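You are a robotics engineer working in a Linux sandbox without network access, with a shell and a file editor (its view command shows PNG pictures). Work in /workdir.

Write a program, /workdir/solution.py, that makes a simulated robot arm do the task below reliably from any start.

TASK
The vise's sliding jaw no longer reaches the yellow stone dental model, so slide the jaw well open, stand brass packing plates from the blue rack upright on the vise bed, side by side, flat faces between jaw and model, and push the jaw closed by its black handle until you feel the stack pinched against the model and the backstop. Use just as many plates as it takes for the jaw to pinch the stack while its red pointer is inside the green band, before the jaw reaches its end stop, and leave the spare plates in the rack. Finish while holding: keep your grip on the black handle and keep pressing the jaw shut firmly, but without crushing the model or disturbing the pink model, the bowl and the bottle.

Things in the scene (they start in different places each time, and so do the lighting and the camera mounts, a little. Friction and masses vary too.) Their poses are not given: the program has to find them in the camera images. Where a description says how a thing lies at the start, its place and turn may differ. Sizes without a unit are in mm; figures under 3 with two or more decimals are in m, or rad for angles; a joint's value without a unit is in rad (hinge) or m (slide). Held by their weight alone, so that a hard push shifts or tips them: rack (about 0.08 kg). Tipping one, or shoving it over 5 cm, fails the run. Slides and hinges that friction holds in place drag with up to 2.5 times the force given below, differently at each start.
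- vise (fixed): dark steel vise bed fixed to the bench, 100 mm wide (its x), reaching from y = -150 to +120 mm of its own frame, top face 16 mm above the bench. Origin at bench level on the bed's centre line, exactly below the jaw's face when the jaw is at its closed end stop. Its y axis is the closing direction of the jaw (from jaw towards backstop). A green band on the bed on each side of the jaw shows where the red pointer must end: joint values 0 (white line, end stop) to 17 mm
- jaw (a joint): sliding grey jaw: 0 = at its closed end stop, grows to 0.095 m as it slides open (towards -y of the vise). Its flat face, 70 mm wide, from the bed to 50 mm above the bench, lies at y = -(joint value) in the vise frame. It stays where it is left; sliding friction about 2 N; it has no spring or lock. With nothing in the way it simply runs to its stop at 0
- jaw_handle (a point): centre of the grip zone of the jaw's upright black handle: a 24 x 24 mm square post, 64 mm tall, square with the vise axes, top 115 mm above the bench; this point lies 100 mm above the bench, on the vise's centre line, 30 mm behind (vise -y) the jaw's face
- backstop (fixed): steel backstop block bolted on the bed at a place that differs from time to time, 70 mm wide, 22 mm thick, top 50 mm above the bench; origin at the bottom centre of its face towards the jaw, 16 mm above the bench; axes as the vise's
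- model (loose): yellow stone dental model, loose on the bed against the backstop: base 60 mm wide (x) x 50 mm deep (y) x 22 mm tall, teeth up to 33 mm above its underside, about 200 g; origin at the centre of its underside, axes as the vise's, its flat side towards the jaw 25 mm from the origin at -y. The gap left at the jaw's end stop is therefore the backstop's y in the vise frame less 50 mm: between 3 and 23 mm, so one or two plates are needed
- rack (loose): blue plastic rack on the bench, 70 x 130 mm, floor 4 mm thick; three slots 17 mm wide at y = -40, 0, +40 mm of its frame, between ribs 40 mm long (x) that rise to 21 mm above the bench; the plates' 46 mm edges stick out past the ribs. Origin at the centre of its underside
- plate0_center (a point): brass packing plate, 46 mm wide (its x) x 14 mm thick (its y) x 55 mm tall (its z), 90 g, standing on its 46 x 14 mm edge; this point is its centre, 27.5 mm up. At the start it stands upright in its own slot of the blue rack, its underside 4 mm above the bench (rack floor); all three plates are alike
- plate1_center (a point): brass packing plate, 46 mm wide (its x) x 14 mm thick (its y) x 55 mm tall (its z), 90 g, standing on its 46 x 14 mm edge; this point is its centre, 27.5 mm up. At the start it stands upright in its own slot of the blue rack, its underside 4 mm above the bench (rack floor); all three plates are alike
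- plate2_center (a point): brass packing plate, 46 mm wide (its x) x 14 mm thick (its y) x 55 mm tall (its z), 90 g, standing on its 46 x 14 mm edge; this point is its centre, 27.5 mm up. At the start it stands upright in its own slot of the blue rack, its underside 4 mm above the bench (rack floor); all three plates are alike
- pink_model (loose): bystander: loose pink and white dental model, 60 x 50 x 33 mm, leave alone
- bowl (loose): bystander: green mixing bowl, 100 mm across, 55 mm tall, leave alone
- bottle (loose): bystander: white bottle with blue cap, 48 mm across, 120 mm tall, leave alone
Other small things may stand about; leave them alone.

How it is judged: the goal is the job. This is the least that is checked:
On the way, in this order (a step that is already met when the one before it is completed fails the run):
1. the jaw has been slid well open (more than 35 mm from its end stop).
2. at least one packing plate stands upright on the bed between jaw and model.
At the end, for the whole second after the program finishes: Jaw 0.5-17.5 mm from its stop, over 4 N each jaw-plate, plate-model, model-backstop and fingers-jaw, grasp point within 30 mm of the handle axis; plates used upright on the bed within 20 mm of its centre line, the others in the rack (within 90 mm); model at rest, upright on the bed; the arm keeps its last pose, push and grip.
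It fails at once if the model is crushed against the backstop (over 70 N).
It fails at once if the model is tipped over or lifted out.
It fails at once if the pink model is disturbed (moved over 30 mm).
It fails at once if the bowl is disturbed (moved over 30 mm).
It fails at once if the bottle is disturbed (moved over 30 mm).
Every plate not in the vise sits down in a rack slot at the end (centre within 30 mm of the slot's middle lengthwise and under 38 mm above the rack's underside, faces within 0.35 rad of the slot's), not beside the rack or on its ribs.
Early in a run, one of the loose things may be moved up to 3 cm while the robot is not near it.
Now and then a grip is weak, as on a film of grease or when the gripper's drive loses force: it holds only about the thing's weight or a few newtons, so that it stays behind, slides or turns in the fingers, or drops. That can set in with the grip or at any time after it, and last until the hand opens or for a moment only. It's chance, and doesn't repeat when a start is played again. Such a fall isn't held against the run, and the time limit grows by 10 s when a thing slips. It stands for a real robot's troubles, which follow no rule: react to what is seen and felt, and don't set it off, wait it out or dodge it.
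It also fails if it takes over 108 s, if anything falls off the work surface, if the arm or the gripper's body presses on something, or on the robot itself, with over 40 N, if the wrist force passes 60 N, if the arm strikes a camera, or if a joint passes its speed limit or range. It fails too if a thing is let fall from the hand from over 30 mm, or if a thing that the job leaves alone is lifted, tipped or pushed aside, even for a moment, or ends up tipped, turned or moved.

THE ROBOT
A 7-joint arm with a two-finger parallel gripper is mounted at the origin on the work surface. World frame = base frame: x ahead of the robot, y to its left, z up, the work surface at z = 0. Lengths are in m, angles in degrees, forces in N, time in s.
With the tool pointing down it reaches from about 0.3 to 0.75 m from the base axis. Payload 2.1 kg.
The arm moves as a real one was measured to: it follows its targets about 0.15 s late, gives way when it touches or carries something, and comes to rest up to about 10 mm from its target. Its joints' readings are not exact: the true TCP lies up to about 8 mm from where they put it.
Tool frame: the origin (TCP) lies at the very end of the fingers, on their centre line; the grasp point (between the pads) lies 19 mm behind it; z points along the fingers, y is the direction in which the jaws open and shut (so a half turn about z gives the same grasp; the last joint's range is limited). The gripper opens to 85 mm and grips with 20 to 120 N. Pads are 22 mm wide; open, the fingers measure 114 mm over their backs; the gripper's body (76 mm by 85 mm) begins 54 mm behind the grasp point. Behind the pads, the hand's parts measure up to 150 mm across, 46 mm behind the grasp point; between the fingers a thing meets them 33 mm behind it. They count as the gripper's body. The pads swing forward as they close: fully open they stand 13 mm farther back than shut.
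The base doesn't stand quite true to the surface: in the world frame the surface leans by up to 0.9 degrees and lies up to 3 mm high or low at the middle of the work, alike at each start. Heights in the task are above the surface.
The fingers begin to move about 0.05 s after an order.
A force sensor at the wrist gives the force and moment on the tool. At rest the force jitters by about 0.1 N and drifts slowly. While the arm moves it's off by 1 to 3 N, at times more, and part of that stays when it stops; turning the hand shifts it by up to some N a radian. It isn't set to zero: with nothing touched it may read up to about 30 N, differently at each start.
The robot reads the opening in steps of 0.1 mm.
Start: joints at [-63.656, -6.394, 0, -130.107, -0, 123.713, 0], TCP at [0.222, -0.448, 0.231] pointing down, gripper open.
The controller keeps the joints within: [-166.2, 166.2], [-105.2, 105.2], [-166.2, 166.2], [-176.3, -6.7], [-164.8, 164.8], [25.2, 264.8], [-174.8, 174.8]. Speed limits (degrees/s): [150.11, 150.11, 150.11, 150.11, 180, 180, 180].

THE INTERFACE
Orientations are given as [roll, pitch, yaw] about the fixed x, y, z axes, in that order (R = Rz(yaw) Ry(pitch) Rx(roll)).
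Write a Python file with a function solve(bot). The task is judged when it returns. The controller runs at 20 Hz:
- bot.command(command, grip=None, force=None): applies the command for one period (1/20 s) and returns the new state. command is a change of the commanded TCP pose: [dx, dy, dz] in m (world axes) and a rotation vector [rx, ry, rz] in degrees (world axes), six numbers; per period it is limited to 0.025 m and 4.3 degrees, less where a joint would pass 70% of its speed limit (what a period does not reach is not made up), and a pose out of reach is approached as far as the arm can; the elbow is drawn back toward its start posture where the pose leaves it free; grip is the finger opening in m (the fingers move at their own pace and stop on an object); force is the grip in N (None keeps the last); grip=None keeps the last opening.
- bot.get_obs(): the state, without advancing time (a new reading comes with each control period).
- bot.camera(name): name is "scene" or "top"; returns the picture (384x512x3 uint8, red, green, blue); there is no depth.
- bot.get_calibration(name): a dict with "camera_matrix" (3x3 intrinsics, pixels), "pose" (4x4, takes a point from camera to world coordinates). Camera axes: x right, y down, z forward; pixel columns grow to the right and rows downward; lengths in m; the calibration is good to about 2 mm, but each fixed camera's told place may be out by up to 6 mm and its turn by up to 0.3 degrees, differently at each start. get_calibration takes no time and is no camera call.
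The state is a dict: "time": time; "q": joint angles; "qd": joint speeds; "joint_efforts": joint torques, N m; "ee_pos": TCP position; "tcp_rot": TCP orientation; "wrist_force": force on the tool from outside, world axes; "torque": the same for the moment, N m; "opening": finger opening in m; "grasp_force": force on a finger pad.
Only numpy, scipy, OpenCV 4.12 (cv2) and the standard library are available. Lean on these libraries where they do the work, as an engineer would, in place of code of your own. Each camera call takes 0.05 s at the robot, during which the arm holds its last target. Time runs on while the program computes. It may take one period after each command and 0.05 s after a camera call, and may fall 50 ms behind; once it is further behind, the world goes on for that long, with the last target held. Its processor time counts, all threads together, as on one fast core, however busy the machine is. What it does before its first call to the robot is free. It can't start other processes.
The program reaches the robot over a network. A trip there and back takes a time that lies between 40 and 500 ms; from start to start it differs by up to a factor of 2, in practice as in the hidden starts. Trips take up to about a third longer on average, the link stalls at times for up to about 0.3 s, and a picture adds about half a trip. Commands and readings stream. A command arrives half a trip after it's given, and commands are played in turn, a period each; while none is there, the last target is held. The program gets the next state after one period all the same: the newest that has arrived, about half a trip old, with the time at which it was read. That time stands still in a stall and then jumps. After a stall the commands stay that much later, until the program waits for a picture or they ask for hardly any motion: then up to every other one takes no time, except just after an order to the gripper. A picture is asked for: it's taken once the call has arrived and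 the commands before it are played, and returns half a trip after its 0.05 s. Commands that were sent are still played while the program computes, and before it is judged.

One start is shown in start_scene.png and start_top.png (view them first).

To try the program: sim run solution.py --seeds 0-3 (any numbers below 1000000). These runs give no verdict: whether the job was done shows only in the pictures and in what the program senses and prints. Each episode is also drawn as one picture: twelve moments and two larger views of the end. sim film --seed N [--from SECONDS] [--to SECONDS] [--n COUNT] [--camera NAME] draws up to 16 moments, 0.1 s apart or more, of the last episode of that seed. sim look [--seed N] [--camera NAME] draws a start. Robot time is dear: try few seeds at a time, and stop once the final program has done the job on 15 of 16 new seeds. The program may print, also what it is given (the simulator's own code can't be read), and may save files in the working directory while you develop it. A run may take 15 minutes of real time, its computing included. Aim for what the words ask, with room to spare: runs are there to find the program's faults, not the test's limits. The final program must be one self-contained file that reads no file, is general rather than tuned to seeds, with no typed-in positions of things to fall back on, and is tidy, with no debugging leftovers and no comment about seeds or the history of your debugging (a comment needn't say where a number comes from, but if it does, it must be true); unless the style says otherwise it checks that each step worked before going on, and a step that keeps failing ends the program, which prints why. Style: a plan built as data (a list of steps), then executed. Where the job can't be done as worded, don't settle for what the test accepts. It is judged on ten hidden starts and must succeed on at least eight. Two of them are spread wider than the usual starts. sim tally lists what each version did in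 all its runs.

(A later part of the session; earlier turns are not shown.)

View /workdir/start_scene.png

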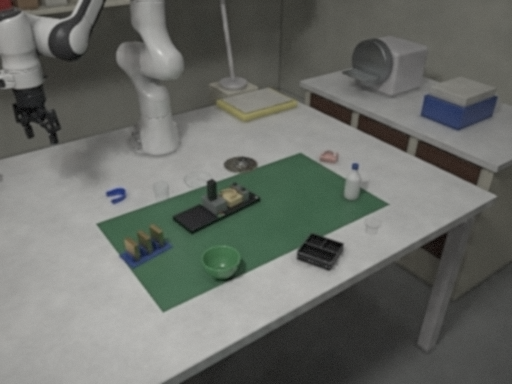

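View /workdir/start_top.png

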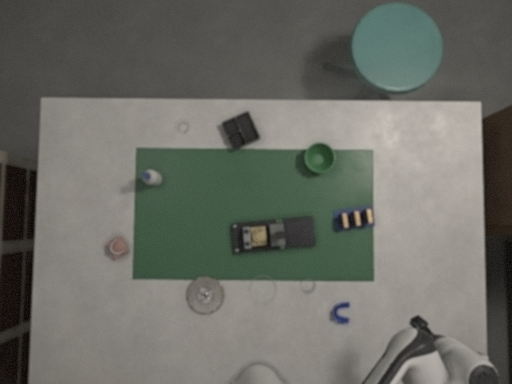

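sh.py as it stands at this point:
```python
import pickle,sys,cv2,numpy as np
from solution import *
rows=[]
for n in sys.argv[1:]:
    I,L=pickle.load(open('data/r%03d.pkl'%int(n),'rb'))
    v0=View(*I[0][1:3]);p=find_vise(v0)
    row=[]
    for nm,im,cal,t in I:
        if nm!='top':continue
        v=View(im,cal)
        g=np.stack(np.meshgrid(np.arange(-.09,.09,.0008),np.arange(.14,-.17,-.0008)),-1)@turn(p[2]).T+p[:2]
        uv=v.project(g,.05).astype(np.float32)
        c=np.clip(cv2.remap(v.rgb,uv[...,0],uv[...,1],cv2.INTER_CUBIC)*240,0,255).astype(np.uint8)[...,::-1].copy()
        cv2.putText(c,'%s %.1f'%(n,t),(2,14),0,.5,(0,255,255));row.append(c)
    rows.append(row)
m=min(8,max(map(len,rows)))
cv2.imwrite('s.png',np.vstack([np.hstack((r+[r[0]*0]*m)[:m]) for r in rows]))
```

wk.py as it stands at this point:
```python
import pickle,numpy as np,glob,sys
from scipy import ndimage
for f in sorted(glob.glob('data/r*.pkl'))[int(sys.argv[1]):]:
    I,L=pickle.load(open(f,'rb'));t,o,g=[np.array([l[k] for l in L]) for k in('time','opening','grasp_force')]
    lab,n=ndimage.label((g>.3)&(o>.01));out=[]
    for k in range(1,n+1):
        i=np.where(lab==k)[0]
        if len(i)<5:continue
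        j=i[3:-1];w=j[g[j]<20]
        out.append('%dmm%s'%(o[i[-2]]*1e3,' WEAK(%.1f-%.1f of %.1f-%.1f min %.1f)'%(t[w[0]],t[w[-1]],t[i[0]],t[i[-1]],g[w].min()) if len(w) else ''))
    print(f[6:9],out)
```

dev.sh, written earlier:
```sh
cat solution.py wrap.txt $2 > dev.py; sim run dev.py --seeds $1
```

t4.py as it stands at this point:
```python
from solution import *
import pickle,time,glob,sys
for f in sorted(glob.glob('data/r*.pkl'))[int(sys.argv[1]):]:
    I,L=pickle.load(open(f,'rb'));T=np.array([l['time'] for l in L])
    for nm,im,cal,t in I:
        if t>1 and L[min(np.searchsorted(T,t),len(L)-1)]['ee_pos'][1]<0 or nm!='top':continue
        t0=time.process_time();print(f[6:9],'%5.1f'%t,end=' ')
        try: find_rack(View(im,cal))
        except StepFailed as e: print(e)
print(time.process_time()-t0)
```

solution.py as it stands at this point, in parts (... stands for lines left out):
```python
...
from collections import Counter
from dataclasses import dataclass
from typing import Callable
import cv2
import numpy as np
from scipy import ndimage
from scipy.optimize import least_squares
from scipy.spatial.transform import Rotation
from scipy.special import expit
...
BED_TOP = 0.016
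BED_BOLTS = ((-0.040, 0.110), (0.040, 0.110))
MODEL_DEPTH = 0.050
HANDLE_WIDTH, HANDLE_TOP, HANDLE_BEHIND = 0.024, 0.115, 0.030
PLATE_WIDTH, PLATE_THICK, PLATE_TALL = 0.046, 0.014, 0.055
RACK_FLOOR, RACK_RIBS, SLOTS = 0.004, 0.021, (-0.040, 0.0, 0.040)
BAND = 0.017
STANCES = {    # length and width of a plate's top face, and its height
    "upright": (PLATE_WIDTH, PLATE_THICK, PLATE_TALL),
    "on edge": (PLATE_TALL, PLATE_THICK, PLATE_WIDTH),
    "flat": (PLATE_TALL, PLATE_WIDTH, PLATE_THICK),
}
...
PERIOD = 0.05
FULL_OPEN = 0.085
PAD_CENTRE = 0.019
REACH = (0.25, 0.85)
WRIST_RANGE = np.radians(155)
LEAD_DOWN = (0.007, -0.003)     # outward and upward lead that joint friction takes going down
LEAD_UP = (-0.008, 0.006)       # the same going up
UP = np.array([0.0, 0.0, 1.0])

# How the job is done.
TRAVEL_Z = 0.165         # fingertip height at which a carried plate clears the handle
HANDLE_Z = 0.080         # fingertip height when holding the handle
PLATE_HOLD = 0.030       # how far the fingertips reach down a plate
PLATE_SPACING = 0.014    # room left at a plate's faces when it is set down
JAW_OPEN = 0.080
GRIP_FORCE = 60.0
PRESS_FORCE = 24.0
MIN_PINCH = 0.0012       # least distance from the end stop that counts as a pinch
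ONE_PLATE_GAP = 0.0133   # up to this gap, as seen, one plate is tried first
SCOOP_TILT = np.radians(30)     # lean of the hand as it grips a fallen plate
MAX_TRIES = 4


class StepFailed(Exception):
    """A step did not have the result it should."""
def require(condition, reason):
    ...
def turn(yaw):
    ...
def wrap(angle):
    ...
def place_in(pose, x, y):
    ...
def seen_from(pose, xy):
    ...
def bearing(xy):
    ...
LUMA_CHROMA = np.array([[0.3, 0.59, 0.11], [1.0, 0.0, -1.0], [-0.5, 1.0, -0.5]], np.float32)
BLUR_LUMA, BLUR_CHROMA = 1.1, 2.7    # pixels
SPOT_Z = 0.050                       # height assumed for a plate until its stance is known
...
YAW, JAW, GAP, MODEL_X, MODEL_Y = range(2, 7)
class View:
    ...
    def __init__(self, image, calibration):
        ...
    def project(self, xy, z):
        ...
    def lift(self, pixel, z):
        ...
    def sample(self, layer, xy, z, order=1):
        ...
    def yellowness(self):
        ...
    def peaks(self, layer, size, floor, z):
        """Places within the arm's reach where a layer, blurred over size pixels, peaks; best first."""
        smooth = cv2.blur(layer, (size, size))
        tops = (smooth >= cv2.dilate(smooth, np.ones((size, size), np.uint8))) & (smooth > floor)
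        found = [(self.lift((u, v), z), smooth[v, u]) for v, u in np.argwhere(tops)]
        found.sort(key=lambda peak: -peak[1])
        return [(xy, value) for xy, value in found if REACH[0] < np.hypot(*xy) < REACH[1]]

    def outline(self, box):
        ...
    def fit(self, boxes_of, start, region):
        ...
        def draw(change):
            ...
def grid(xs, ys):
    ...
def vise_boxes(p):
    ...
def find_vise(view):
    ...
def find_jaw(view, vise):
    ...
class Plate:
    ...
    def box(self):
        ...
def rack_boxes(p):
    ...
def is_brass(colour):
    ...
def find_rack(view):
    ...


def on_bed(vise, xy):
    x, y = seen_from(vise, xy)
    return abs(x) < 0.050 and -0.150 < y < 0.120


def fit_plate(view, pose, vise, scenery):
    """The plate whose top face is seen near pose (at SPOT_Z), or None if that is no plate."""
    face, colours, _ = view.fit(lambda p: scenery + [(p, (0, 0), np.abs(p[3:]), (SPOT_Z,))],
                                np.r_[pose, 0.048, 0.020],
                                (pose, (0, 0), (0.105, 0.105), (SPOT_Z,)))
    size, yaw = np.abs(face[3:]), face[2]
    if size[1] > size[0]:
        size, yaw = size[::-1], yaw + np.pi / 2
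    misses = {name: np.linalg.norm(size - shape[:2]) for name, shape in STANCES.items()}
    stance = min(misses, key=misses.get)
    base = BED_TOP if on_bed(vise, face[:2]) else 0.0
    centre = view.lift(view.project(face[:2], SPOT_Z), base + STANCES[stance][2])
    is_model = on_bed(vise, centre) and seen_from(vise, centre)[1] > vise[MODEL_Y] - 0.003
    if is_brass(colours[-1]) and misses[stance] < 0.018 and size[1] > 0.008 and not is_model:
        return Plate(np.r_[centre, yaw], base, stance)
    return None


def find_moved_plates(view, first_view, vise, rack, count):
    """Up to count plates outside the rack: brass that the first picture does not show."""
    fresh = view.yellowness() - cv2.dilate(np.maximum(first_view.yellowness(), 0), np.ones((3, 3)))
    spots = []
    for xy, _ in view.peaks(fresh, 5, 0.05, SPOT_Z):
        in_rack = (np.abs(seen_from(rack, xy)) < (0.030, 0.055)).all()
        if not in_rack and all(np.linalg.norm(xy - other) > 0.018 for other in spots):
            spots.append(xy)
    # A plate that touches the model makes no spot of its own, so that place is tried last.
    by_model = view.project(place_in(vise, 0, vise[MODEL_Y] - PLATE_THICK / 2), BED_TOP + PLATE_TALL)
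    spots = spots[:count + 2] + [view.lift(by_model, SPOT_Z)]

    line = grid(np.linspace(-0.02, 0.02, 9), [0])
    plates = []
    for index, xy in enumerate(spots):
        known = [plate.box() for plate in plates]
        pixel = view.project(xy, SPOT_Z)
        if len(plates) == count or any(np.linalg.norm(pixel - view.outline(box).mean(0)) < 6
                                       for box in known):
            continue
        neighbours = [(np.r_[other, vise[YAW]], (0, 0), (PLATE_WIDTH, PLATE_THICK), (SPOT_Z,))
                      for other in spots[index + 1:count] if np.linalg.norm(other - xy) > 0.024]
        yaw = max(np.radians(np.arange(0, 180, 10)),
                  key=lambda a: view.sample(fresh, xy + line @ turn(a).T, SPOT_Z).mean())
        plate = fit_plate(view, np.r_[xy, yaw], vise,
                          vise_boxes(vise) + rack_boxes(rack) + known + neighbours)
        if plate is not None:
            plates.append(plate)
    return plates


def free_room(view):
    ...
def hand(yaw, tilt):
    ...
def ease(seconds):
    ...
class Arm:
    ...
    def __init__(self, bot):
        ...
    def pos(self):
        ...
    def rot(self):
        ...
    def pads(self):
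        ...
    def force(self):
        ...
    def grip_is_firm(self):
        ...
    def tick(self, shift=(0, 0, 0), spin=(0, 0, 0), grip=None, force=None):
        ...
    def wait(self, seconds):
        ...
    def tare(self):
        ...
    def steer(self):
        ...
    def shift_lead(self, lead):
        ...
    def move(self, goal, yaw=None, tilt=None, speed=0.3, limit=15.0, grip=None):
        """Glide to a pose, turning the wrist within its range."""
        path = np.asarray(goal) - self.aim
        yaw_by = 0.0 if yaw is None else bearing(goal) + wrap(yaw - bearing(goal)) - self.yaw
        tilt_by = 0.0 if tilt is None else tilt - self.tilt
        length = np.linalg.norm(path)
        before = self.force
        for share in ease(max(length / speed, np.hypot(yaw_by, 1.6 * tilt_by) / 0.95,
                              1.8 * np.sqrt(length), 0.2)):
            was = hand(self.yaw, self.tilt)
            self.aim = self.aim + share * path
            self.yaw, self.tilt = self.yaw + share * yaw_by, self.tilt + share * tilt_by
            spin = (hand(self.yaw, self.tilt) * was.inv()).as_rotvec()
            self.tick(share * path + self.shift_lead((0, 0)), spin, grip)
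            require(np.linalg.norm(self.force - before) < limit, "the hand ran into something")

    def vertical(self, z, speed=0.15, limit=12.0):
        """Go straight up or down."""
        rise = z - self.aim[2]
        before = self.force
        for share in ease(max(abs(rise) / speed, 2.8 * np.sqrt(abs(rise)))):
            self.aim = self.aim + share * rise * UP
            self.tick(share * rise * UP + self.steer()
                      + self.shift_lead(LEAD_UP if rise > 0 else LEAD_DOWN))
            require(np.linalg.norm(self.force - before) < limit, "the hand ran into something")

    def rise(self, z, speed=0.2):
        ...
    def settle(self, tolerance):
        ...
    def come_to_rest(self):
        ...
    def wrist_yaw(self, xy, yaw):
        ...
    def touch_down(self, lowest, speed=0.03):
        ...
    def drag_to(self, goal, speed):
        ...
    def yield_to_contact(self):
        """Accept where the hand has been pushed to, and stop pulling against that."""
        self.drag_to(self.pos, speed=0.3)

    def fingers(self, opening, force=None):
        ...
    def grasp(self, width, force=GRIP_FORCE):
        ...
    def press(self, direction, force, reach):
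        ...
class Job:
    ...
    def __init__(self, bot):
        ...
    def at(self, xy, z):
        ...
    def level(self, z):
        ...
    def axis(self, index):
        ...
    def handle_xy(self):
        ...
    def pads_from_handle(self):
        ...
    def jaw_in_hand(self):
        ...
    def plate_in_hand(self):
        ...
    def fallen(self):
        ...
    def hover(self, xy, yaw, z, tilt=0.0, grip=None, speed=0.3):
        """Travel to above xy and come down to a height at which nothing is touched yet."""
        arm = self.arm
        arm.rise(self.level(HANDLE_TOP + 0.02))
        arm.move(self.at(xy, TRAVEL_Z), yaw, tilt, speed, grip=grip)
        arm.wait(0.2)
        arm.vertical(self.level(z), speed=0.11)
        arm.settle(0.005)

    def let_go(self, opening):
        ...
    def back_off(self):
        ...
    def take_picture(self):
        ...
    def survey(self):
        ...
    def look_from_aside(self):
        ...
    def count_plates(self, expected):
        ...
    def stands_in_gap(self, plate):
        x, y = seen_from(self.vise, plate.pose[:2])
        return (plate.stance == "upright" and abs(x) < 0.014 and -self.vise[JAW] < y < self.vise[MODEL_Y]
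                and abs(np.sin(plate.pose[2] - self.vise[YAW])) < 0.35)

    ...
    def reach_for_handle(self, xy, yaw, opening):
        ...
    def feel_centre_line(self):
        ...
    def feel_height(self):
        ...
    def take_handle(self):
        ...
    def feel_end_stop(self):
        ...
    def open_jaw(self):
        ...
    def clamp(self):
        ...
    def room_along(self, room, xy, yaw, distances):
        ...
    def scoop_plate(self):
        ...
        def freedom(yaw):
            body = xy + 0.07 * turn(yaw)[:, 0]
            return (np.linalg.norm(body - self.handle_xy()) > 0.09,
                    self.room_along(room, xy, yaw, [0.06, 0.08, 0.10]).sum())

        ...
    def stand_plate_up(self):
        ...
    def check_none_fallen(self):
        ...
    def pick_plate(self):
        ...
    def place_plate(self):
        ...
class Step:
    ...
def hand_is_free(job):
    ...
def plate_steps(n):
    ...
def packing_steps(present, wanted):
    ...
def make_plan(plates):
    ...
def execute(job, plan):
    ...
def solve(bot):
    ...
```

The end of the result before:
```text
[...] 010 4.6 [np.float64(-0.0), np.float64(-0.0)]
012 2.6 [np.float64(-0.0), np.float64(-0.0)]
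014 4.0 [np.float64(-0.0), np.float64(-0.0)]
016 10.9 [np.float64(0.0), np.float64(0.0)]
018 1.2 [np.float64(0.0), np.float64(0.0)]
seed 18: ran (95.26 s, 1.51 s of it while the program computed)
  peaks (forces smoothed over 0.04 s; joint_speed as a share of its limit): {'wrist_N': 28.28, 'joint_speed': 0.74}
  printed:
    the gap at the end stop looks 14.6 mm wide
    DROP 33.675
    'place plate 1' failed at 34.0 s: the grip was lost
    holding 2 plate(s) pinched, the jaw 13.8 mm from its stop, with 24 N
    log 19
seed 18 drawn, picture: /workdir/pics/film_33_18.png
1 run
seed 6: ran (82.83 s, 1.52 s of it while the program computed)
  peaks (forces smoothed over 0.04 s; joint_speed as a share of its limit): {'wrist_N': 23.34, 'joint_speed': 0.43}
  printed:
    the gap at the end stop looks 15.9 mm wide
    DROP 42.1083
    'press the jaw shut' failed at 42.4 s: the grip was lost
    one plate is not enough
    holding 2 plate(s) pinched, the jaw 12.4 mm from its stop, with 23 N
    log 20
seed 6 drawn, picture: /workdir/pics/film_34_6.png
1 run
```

```bash
cd /workdir; python3 sh.py 19 20; sim tally | tail -4
```

View /workdir/s.png

```text
version 10, dev.py: 1 runs, on seeds 6; peak wrist force 23 N, highest fall 0 mm, largest shift of a thing to be left alone 0 mm
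version 11, dev.py: 1 runs, on seeds 18; peak wrist force 28 N, highest fall 47 mm, largest shift of a thing to be left alone 0 mm
version 12, dev.py: 1 runs, on seeds 6; peak wrist force 23 N, highest fall 0 mm, largest shift of a thing to be left alone 0 mm
The program as it stands hasn't run.
```

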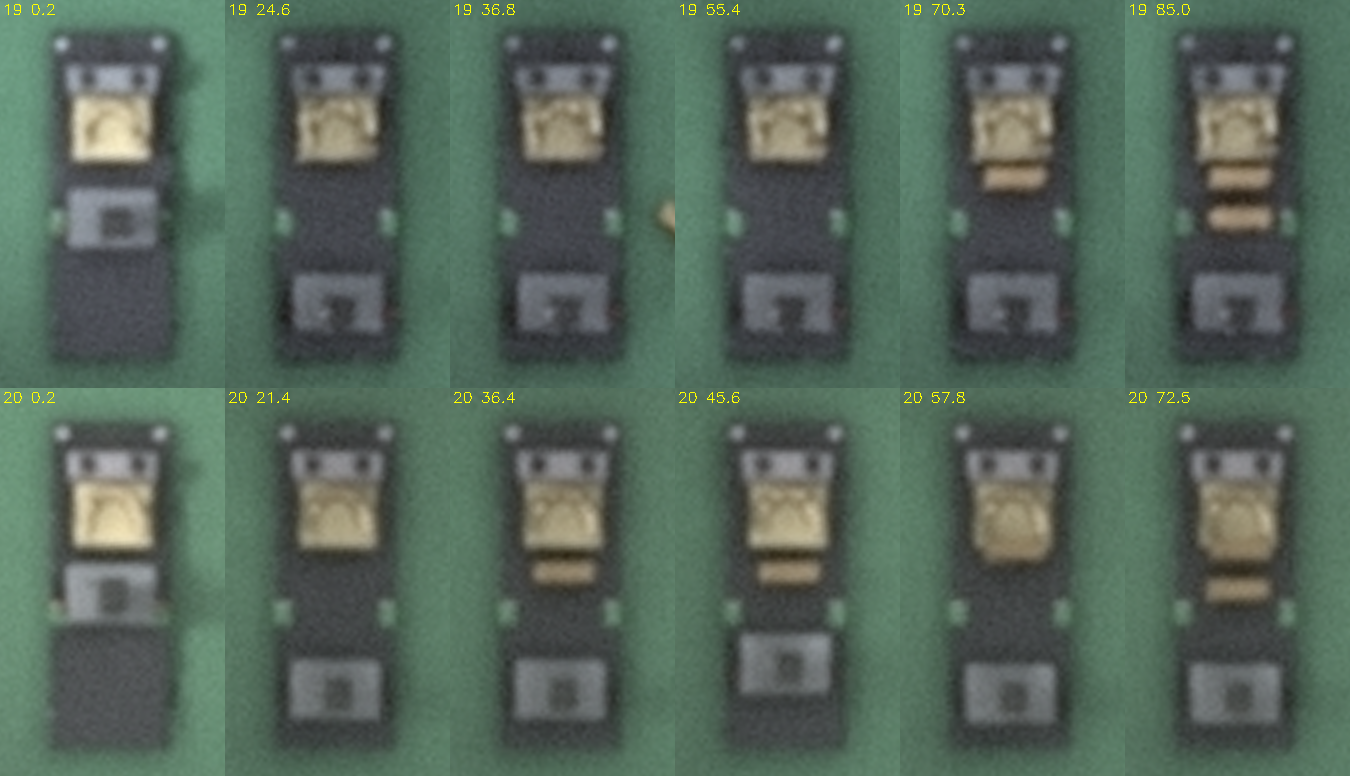

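```bash
cd /workdir; sed -n '131p;331p;659p' solution.py; python3 - <<'E'
s=open('solution.py').read()
def rep(a,b):
    global s
    assert s.count(a)==1,a
    s=s.replace(a,b)
rep("Places within the arm's reach where a layer, blurred over size pixels, peaks; best first.","Places in reach where a layer, blurred over size pixels, peaks; best first.")
rep('''    by_model = view.project(place_in(vise, 0, vise[MODEL_Y] - PLATE_THICK / 2), BED_TOP + PLATE_TALL)
    spots = spots[:count + 2] + [view.lift(by_model, SPOT_Z)]''','''    by_model = place_in(vise, 0, vise[MODEL_Y] - PLATE_THICK / 2)
    spots = spots[:count + 2] + [view.lift(view.project(by_model, BED_TOP + PLATE_TALL), SPOT_Z)]''')
rep('''        return (plate.stance == "upright" and abs(x) < 0.014 and -self.vise[JAW] < y < self.vise[MODEL_Y]
''','''        return (plate.stance == "upright" and abs(x) < 0.014
                and -self.vise[JAW] < y < self.vise[MODEL_Y]
''')
open('solution.py','w').write(s)
E
sim run solution.py --seeds 100-103; sim run solution.py --seeds 104-107
```

```text
        """Places within the arm's reach where a layer, blurred over size pixels, peaks; best first."""
    by_model = view.project(place_in(vise, 0, vise[MODEL_Y] - PLATE_THICK / 2), BED_TOP + PLATE_TALL)
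        return (plate.stance == "upright" and abs(x) < 0.014 and -self.vise[JAW] < y < self.vise[MODEL_Y]
seed 100: ran (82.8 s, 3.05 s of it while the program computed)
  peaks (forces smoothed over 0.04 s; joint_speed as a share of its limit): {'wrist_N': 24.23, 'joint_speed': 0.92}
  printed:
    the gap at the end stop looks 15.1 mm wide
    'check plate 2' failed at 52.8 s: the plate does not stand in the vise
    'scoop up fallen plate 2' failed at 58.6 s: the fingers landed on something
    'check plate 1' failed at 61.5 s: the plate does not stand in the vise
    'scoop up fallen plate 1' failed at 64.7 s: the hand ran into something
    'scoop up fallen plate 1' failed at 69.1 s: the hand ran into something
    'scoop up fallen plate 1' failed at 73.5 s: the hand ran into something
    'scoop up fallen plate 1' failed at 81.4 s: the arm cannot reach its place
    giving up: 'scoop up fallen plate 1' failed 4 times
seed 101: ran (60.65 s, 1.19 s of it while the program computed)
  peaks (forces smoothed over 0.04 s; joint_speed as a share of its limit): {'wrist_N': 23.69, 'joint_speed': 0.62}
  printed:
    the gap at the end stop looks 21.0 mm wide
    holding 2 plate(s) pinched, the jaw 6.6 mm from its stop, with 23 N
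seed 102: ran (43.96 s, 0.8 s of it while the program computed)
  peaks (forces smoothed over 0.04 s; joint_speed as a share of its limit): {'wrist_N': 25.41, 'joint_speed': 0.67}
  printed:
    the gap at the end stop looks 11.8 mm wide
    holding 1 plate(s) pinched, the jaw 1.7 mm from its stop, with 25 N
seed 103: ran (46.18 s, 0.88 s of it while the program computed)
  peaks (forces smoothed over 0.04 s; joint_speed as a share of its limit): {'wrist_N': 25.63, 'joint_speed': 0.43}
  printed:
    the gap at the end stop looks 4.7 mm wide
    holding 1 plate(s) pinched, the jaw 8.9 mm from its stop, with 25 N
seed 100 drawn, picture: /workdir/pics/film_38_100.png
seed 101 drawn, picture: /workdir/pics/film_38_101.png
seed 102 drawn, picture: /workdir/pics/film_38_102.png
seed 103 drawn, picture: /workdir/pics/film_38_103.png
4 run
seed 104: ran (59.5 s, 1.53 s of it while the program computed)
  peaks (forces smoothed over 0.04 s; joint_speed as a share of its limit): {'wrist_N': 23.25, 'joint_speed': 0.6}
  printed:
    the gap at the end stop looks 17.7 mm wide
    holding 2 plate(s) pinched, the jaw 10.0 mm from its stop, with 23 N
seed 105: ran (47.12 s, 0.82 s of it while the program computed)
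  peaks (forces smoothed over 0.04 s; joint_speed as a share of its limit): {'wrist_N': 27.31, 'joint_speed': 0.58}
  printed:
    the gap at the end stop looks 7.6 mm wide
    holding 1 plate(s) pinched, the jaw 7.0 mm from its stop, with 25 N
seed 106: ran (47.97 s, 0.91 s of it while the program computed)
  peaks (forces smoothed over 0.04 s; joint_speed as a share of its limit): {'wrist_N': 27.71, 'joint_speed': 0.62}
  printed:
    the gap at the end stop looks 5.3 mm wide
    holding 1 plate(s) pinched, the jaw 8.5 mm from its stop, with 23 N
seed 107: ran (43.86 s, 1.02 s of it while the program computed)
  peaks (forces smoothed over 0.04 s; joint_speed as a share of its limit): {'wrist_N': 24.04, 'joint_speed': 0.66}
  printed:
    the gap at the end stop looks 5.8 mm wide
    holding 1 plate(s) pinched, the jaw 9.7 mm from its stop, with 23 N
seed 104 drawn, picture: /workdir/pics/film_42_104.png
seed 105 drawn, picture: /workdir/pics/film_42_105.png
seed 106 drawn, picture: /workdir/pics/film_42_106.png
seed 107 drawn, picture: /workdir/pics/film_42_107.png
4 run
```

```bash
cd /workdir; sim film --seed 100 --from 42 --to 53 --n 12; sim film --seed 100 --from 52 --to 62 --n 4 --camera top; ls -t pics | head -3; sim tally | tail -2
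```

View /workdir/pics/film_38_100.png

```text
picture: /workdir/pics/part_1_100.png
picture: /workdir/pics/part_2_100.png
part_2_100.png
part_1_100.png
film_42_107.png
version 12, dev.py: 1 runs, on seeds 6; peak wrist force 23 N, highest fall 0 mm, largest shift of a thing to be left alone 0 mm
version 13, solution.py as it stands: 8 runs, on seeds 100-107; peak wrist force 28 N, highest fall 0 mm, largest shift of a thing to be left alone 0 mm
```

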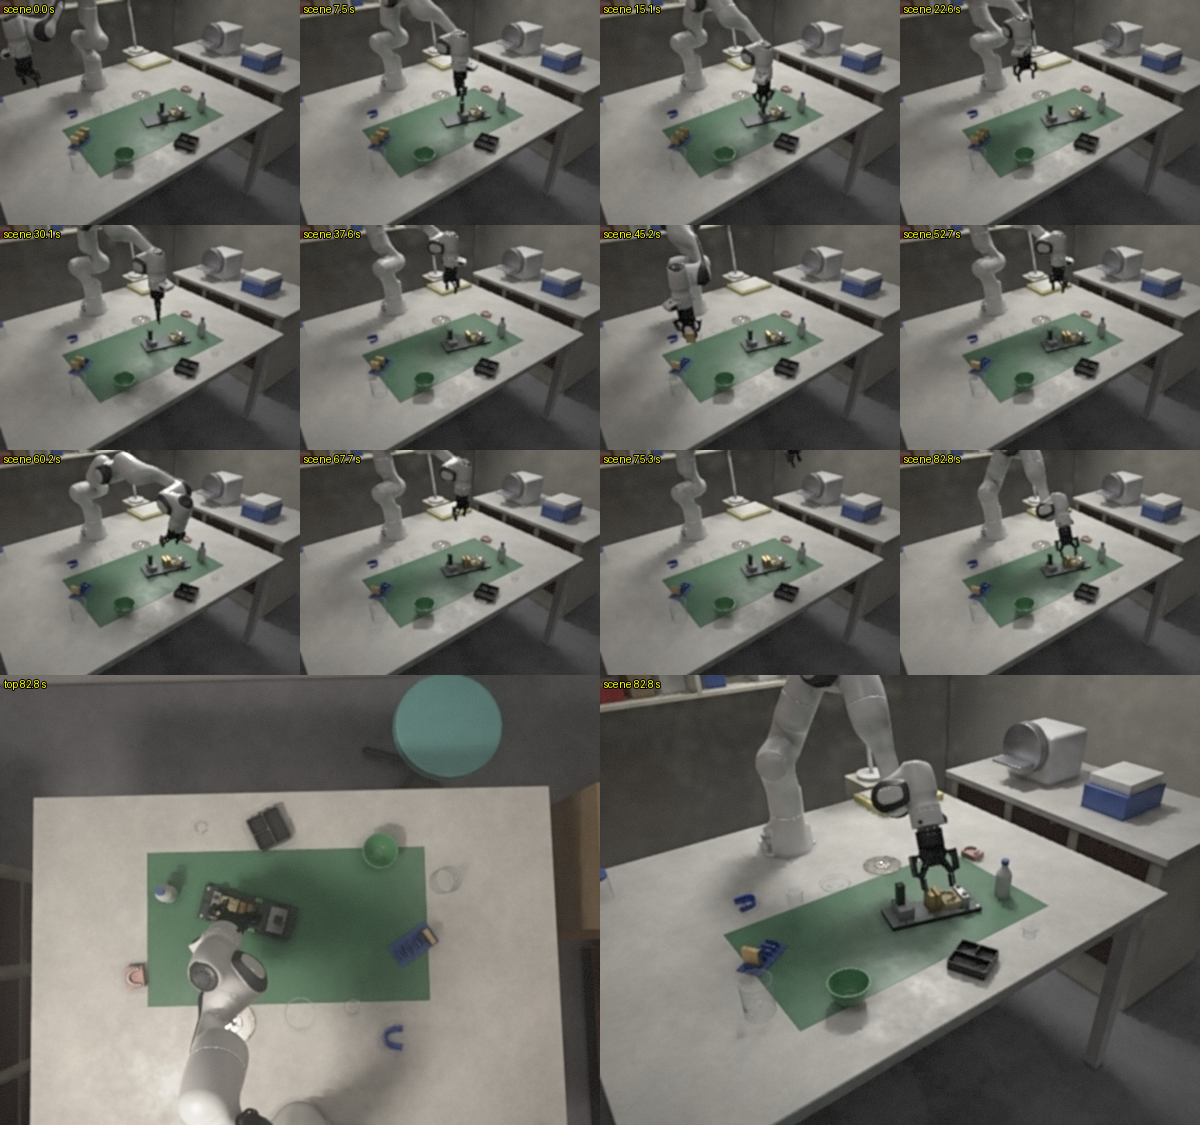

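```bash
cd /workdir; sh dev.sh 100; python3 sh.py 21; python3 wk.py 21
```

View /workdir/pics/part_2_100.png

View /workdir/s.png

```text
seed 100: ran (97.81 s, 3.06 s of it while the program computed)
  peaks (forces smoothed over 0.04 s; joint_speed as a share of its limit): {'wrist_N': 24.22, 'joint_speed': 0.86}
  printed:
    the gap at the end stop looks 15.1 mm wide
    'check plate 2' failed at 52.7 s: the plate does not stand in the vise
    'scoop up fallen plate 2' failed at 58.5 s: the fingers landed on something
    'check plate 1' failed at 61.4 s: the plate does not stand in the vise
    'scoop up fallen plate 1' failed at 68.2 s: the fingers landed on something
    'scoop up fallen plate 1' failed at 76.5 s: the fingers landed on something
    'scoop up fallen plate 1' failed at 85.8 s: the fingers landed on something
    'scoop up fallen plate 1' failed at 96.3 s: the fingers landed on something
    giving up: 'scoop up fallen plate 1' failed 4 times
    log 21
seed 100 drawn, picture: /workdir/pics/film_43_100.png
1 run
021 ['23mm', '23mm', '45mm', '45mm', '71mm WEAK(58.3-59.0 of 58.2-59.1 min 0.9)', '71mm WEAK(68.1-68.2 of 67.9-68.3 min 2.8)', '71mm WEAK(76.4-76.5 of 76.2-76.6 min 3.3)', '71mm WEAK(85.7-85.8 of 85.5-85.8 min 3.0)', '71mm WEAK(96.2-96.3 of 96.1-96.3 min 4.0)']
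```

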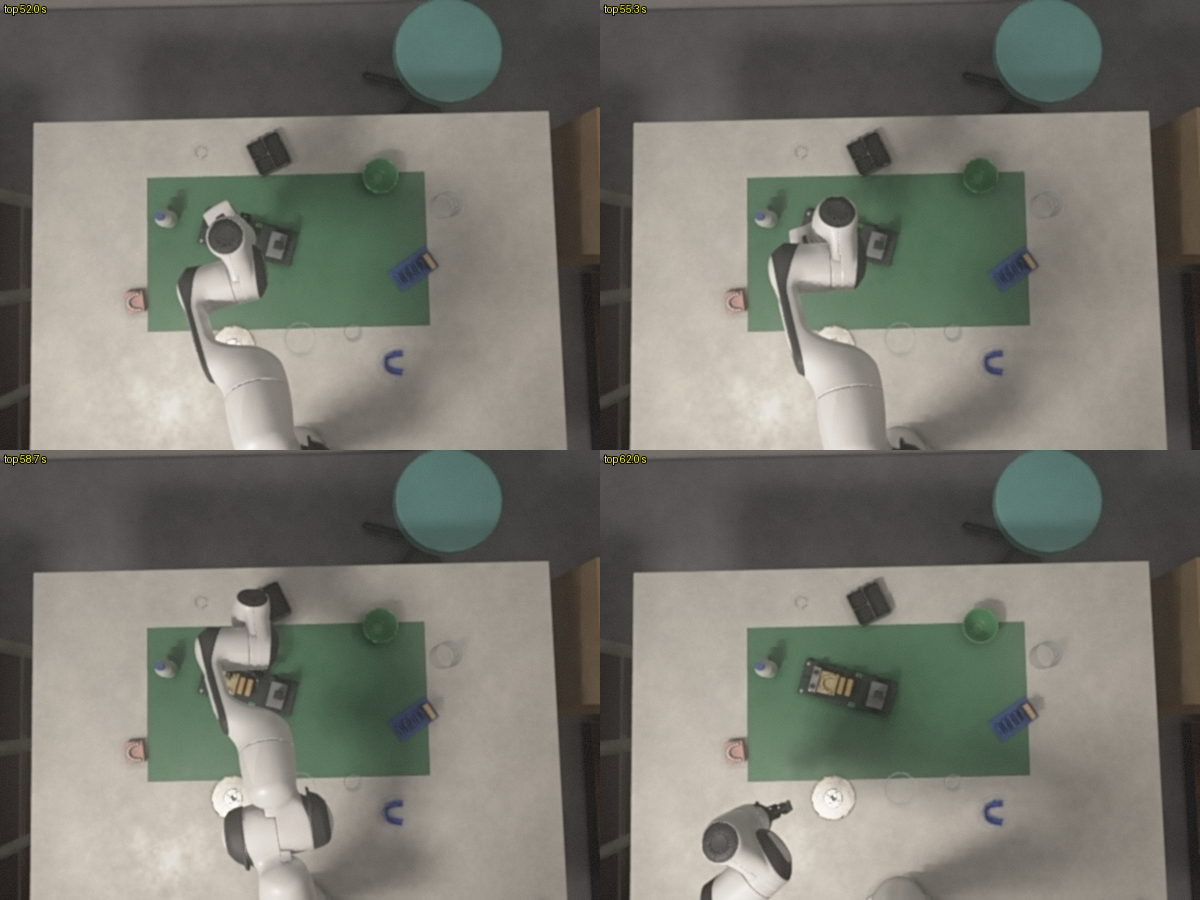

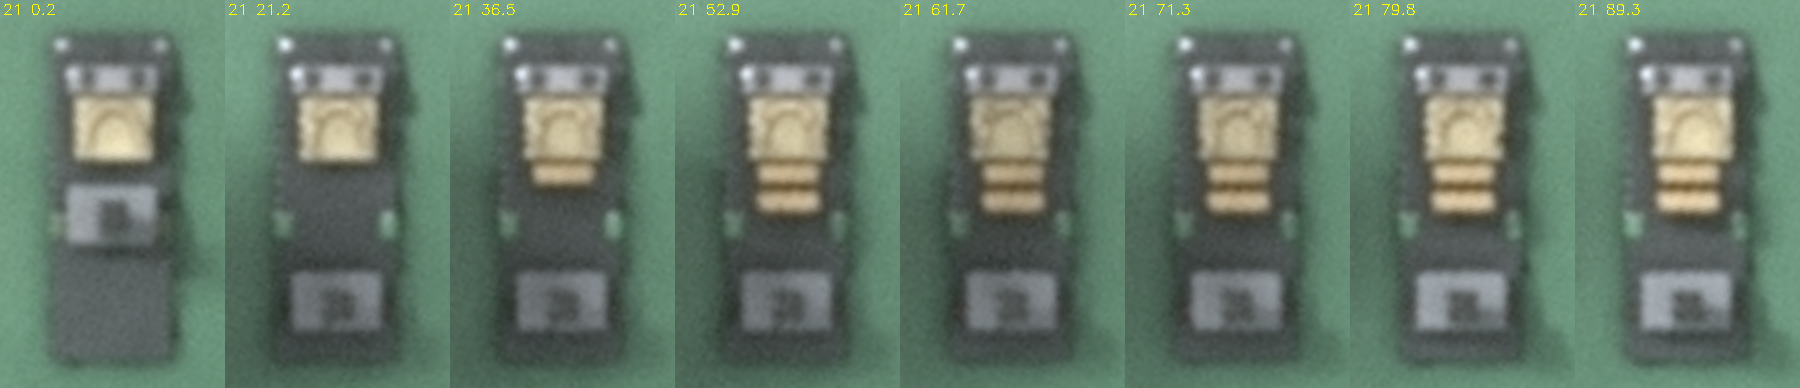

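```bash
cd /workdir; python3 - <<'E'
s=open('solution.py').read()
def rep(a,b):
    global s
    assert s.count(a)==1,(s.count(a),a)
    s=s.replace(a,b)
def between(a,b,new):
    global s
    i=s.index(a);j=s.index(b,i);s=s[:i]+new+s[j:]
between("def fit_plate","def find_moved_plates",'''def plate_pair(p):
    """Two plates upright on the bed; p = x, y, yaw, then half their offset along x and y."""
    return [Plate(np.r_[place_in(p, *(side * p[3:])), p[YAW]], BED_TOP) for side in (-1, 1)]


def fit_plates(view, pose, vise, scenery, most):
    """The plates, at most `most`, that explain the patch of brass seen at pose (at SPOT_Z)."""
    region = (pose, (0, 0), (0.105, 0.105), (SPOT_Z,))
    face, colours, misfit = view.fit(lambda p: scenery + [(p, (0, 0), np.abs(p[3:]), (SPOT_Z,))],
                                     np.r_[pose, 0.048, 0.020], region)
    size, yaw = np.abs(face[3:]), face[YAW]
    if size[1] > size[0]:
        size, yaw = size[::-1], yaw + np.pi / 2
    pixel = view.project(face[:2], SPOT_Z)

    # Two plates standing close together can look like one that lies flat.
    if most > 1 and size[1] > 0.022 and on_bed(vise, face[:2]):
        start = np.r_[view.lift(pixel, BED_TOP + PLATE_TALL), vise[YAW], 0.0, 0.011]
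        pair, tops, pair_misfit = view.fit(
            lambda p: scenery + [plate.box() for plate in plate_pair(p)], start, region)
        if pair_misfit < 1.15 * misfit and pair[4] > 0.006 and all(map(is_brass, tops[-2:])):
            return plate_pair(pair)

    misses = {name: np.linalg.norm(size - shape[:2]) for name, shape in STANCES.items()}
    stance = min(misses, key=misses.get)
    base = BED_TOP if on_bed(vise, face[:2]) else 0.0
    centre = view.lift(pixel, base + STANCES[stance][2])
    is_model = on_bed(vise, centre) and seen_from(vise, centre)[1] > vise[MODEL_Y] - 0.003
    if is_brass(colours[-1]) and misses[stance] < 0.018 and size[1] > 0.008 and not is_model:
        return [Plate(np.r_[centre, yaw], base, stance)]
    return []


''')
between("        plate = fit_plate(","    return plates",'''        scenery = vise_boxes(vise) + rack_boxes(rack) + known + neighbours
        plates += fit_plates(view, np.r_[xy, yaw], vise, scenery,
                             count - len(plates) - len(neighbours))
''')
rep("PLATE_SPACING = 0.014","PLATE_SPACING = 0.017")
rep("1.6 * tilt_by","2.4 * tilt_by")
rep('''            body = xy + 0.07 * turn(yaw)[:, 0]
            return (np.linalg.norm(body - self.handle_xy()) > 0.09,
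''','''            body, wrist = xy + np.outer([0.07, 0.20], turn(yaw)[:, 0])
            return (np.linalg.norm(body - self.handle_xy()) > 0.09,
                    0.30 < np.linalg.norm(wrist) < 0.68,
''')
rep('''        arm.move(self.at(xy, TRAVEL_Z), yaw, tilt, speed, grip=grip)
        arm.wait(0.2)
''','''        arm.travel(self.at(xy, TRAVEL_Z), yaw, tilt, speed, grip)
''')
rep('''    def vertical(''','''    def travel(self, goal, yaw, tilt, speed, grip):
        """A move through free space; makes up what the controller's speed limits cut off."""
        self.move(goal, yaw, tilt, speed, grip=grip)
        self.wait(0.2)
        if np.linalg.norm(goal - self.pos) > 0.02:
            self.come_to_rest()
        if np.linalg.norm(goal - self.pos) > 0.02:
            self.aim = self.target = self.pos
            self.move(goal, speed=0.1)
            self.come_to_rest()

    def vertical(''')
rep('''        self.drag_to(self.pos, speed=0.3)
''','''        self.drag_to(self.target + np.clip(self.pos - self.target, -0.04, 0.04), speed=0.3)
''')
open('solution.py','w').write(s)
E
cat > t8.py <<'E'
from solution import *
import pickle,glob,sys
np.set_printoptions(suppress=True,linewidth=200)
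for f in sorted(glob.glob('data/r*.pkl'))[10:]:
    I,L=pickle.load(open(f,'rb'));T=np.array([l['time'] for l in L])
    v0=View(*I[0][1:3]);vise=find_vise(v0)
    for nm,im,cal,t in I[1:]:
        v=View(im,cal);vise[3]=find_jaw(v,vise);rack,R=find_rack(v)
        if len(R)==3: continue
        P=find_moved_plates(v,v0,vise,rack,3-len(R))
        print(f[6:9],'%5.1f'%t,len(R),[(p.stance,*(seen_from(vise,p.pose[:2])*1e3).round().tolist(),round(np.degrees(wrap(2*(p.pose[2]-vise[2]))/2))) for p in P])
E
OMP_NUM_THREADS=1 python3 t8.py
```

```text
010  37.6 2 [('upright', 1.0, -17.0, 2)]
011  51.3 2 [('upright', -0.0, -21.0, 1)]
012  38.4 2 [('upright', 1.0, -3.0, 0)]
012  55.8 1 [('upright', 1.0, -3.0, 0), ('upright', 0.0, -30.0, 1)]
013  48.7 2 [('upright', 4.0, -10.0, 1)]
013  64.8 1 [('upright', 3.0, -39.0, 0), ('upright', 4.0, -10.0, 1)]
014  33.3 2 [('upright', 116.0, -196.0, -58)]
014  48.6 2 [('upright', 2.0, -13.0, 1)]
015  31.4 2 [('flat', -154.0, -217.0, 64)]
015  52.1 2 [('upright', -134.0, -59.0, 10)]
015  64.9 2 [('upright', 1.0, -11.0, 0)]
017  47.3 2 [('upright', 3.0, -9.0, 0)]
017  62.4 1 [('upright', 3.0, -9.0, 0), ('upright', 3.0, -44.0, 0)]
018  36.4 2 [('upright', 1.0, -9.0, 0)]
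018  45.7 2 [('upright', 1.0, -9.0, 0)]
018  57.6 2 [('upright', 2.0, 9.0, 3)]
018  59.1 2 [('upright', 2.0, 9.0, 3)]
018  60.0 2 [('upright', 2.0, 9.0, 2)]
018  61.1 2 [('upright', 2.0, 9.0, 3)]
019  36.8 2 [('on edge', 104.0, -44.0, -37)]
019  55.4 2 [('upright', -47.0, -362.0, 75)]
019  70.3 2 [('upright', 1.0, -3.0, 1)]
019  85.0 1 [('upright', 2.0, -35.0, 1), ('upright', 1.0, -3.0, 0)]
020  36.4 2 [('upright', 1.0, -9.0, 1)]
020  45.6 2 [('upright', 1.0, -9.0, 1)]
020  57.8 2 [('upright', 2.0, 9.0, 3)]
020  72.5 1 [('upright', -0.0, -23.0, 1), ('upright', 2.0, 8.0, 1)]
021  36.5 2 [('upright', -0.0, -1.0, 1)]
021  52.9 1 [('upright', 0.0, -22.0, 0), ('upright', 0.0, -1.0, 0)]
021  61.7 1 [('upright', -0.0, -22.0, 0), ('upright', -0.0, -1.0, 0)]
021  71.3 1 [('upright', 0.0, -22.0, 0), ('upright', 0.0, -1.0, 0)]
021  79.8 1 [('upright', 0.0, -22.0, 0), ('upright', 0.0, -1.0, 0)]
021  89.3 1 [('upright', -0.0, -22.0, 0), ('upright', 0.0, -0.0, 0)]
```

```bash
cd /workdir; for r in 108-111 112-115; do sim run solution.py --seeds $r | grep -v "drawn\|printed"; done
```

```text
seed 108: ran (44.8 s, 0.79 s of it while the program computed)
  peaks (forces smoothed over 0.04 s; joint_speed as a share of its limit): {'wrist_N': 23.16, 'joint_speed': 0.53}
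    the gap at the end stop looks 4.6 mm wide
    holding 1 plate(s) pinched, the jaw 9.5 mm from its stop, with 23 N
seed 109: ran (46.1 s, 0.85 s of it while the program computed)
  peaks (forces smoothed over 0.04 s; joint_speed as a share of its limit): {'wrist_N': 27.57, 'joint_speed': 0.6}
    the gap at the end stop looks 7.0 mm wide
    holding 1 plate(s) pinched, the jaw 7.0 mm from its stop, with 27 N
seed 110: ran (61.15 s, 1.28 s of it while the program computed)
  peaks (forces smoothed over 0.04 s; joint_speed as a share of its limit): {'wrist_N': 23.61, 'joint_speed': 0.57}
    the gap at the end stop looks 20.3 mm wide
    holding 2 plate(s) pinched, the jaw 7.6 mm from its stop, with 23 N
seed 111: ran (46.6 s, 0.95 s of it while the program computed)
  peaks (forces smoothed over 0.04 s; joint_speed as a share of its limit): {'wrist_N': 23.73, 'joint_speed': 0.62}
    the gap at the end stop looks 6.0 mm wide
    holding 1 plate(s) pinched, the jaw 8.9 mm from its stop, with 23 N
4 run
seed 112: ran (70.87 s, 1.43 s of it while the program computed)
  peaks (forces smoothed over 0.04 s; joint_speed as a share of its limit): {'wrist_N': 24.83, 'joint_speed': 0.68}
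    the gap at the end stop looks 12.5 mm wide
    one plate is not enough
    holding 2 plate(s) pinched, the jaw 15.2 mm from its stop, with 24 N
seed 113: ran (59.96 s, 1.12 s of it while the program computed)
  peaks (forces smoothed over 0.04 s; joint_speed as a share of its limit): {'wrist_N': 24.2, 'joint_speed': 0.65}
    the gap at the end stop looks 22.8 mm wide
    holding 2 plate(s) pinched, the jaw 5.2 mm from its stop, with 24 N
seed 114: ran (58.88 s, 1.52 s of it while the program computed)
  peaks (forces smoothed over 0.04 s; joint_speed as a share of its limit): {'wrist_N': 23.97, 'joint_speed': 0.55}
    the gap at the end stop looks 15.4 mm wide
    holding 2 plate(s) pinched, the jaw 12.1 mm from its stop, with 23 N
seed 115: ran (46.05 s, 0.84 s of it while the program computed)
  peaks (forces smoothed over 0.04 s; joint_speed as a share of its limit): {'wrist_N': 24.19, 'joint_speed': 0.54}
    the gap at the end stop looks 5.6 mm wide
    holding 1 plate(s) pinched, the jaw 8.8 mm from its stop, with 23 N
4 run
```

```bash
cd /workdir; cat > t9.py <<'E'
from solution import *
import pickle
for n in (18,20):
    I,L=pickle.load(open('data/r%03d.pkl'%n,'rb'));v=find_vise(View(*I[0][1:3]));a=np.r_[turn(v[2])[:,1],0]
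    F=np.array([-(l['wrist_force']-L[0]['wrist_force'])@a for l in L]);lab,k=ndimage.label(F>18)
    out=[]
    for j in range(1,k+1):
        i=np.where(lab==j)[0];l=L[i[F[i].argmax()]]
        if len(i)>4: out.append((round(l['time'],1),round(F[i].max(),1),round(1e3*(l['ee_pos']-Rotation.from_euler('xyz',l['tcp_rot'],degrees=True).apply(UP)*.019)@a,2)))
    print(n,np.array(out).tolist())
E
python3 t9.py
```

```text
18 [[16.3, 23.4, 179.43], [52.9, 23.4, 179.43]]
20 [[16.3, 23.4, 179.4], [53.0, 23.4, 179.45], [81.4, 23.1, 166.98]]
```

```bash
cd /workdir; sed -i 's/^MIN_PINCH = 0.0012/MIN_PINCH = 0.0008/; s/^ONE_PLATE_GAP = 0.0133/ONE_PLATE_GAP = 0.0142/' solution.py; for r in 112 200-203 204-207; do sim run solution.py --seeds $r | grep -v "drawn\|printed"; done
```

```text
seed 112: ran (44.17 s, 0.84 s of it while the program computed)
  peaks (forces smoothed over 0.04 s; joint_speed as a share of its limit): {'wrist_N': 24.26, 'joint_speed': 0.68}
    the gap at the end stop looks 12.5 mm wide
    holding 1 plate(s) pinched, the jaw 1.1 mm from its stop, with 24 N
1 run
seed 200: ran (57.88 s, 1.37 s of it while the program computed)
  peaks (forces smoothed over 0.04 s; joint_speed as a share of its limit): {'wrist_N': 24.66, 'joint_speed': 0.57}
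    the gap at the end stop looks 14.6 mm wide
    holding 2 plate(s) pinched, the jaw 14.0 mm from its stop, with 25 N
seed 201: ran (47.54 s, 0.97 s of it while the program computed)
  peaks (forces smoothed over 0.04 s; joint_speed as a share of its limit): {'wrist_N': 28.68, 'joint_speed': 0.43}
    the gap at the end stop looks 12.7 mm wide
    holding 1 plate(s) pinched, the jaw 0.9 mm from its stop, with 23 N
seed 202: ran (45.17 s, 0.83 s of it while the program computed)
  peaks (forces smoothed over 0.04 s; joint_speed as a share of its limit): {'wrist_N': 23.79, 'joint_speed': 0.43}
    the gap at the end stop looks 11.7 mm wide
    holding 1 plate(s) pinched, the jaw 2.1 mm from its stop, with 23 N
seed 203: ran (59.11 s, 1.4 s of it while the program computed)
  peaks (forces smoothed over 0.04 s; joint_speed as a share of its limit): {'wrist_N': 23.88, 'joint_speed': 0.57}
    the gap at the end stop looks 19.6 mm wide
    holding 2 plate(s) pinched, the jaw 7.8 mm from its stop, with 23 N
4 run
seed 204: ran (44.26 s, 0.87 s of it while the program computed)
  peaks (forces smoothed over 0.04 s; joint_speed as a share of its limit): {'wrist_N': 25.49, 'joint_speed': 0.64}
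    the gap at the end stop looks 7.3 mm wide
    holding 1 plate(s) pinched, the jaw 7.0 mm from its stop, with 25 N
seed 205: ran (44.23 s, 0.82 s of it while the program computed)
  peaks (forces smoothed over 0.04 s; joint_speed as a share of its limit): {'wrist_N': 24.01, 'joint_speed': 0.63}
    the gap at the end stop looks 5.7 mm wide
    holding 1 plate(s) pinched, the jaw 8.4 mm from its stop, with 24 N
seed 206: ran (44.01 s, 0.73 s of it while the program computed)
  peaks (forces smoothed over 0.04 s; joint_speed as a share of its limit): {'wrist_N': 23.23, 'joint_speed': 0.54}
    the gap at the end stop looks 5.4 mm wide
    holding 1 plate(s) pinched, the jaw 9.0 mm from its stop, with 23 N
seed 207: ran (44.37 s, 0.88 s of it while the program computed)
  peaks (forces smoothed over 0.04 s; joint_speed as a share of its limit): {'wrist_N': 24.66, 'joint_speed': 0.6}
    the gap at the end stop looks 12.3 mm wide
    holding 1 plate(s) pinched, the jaw 1.4 mm from its stop, with 23 N
4 run
```

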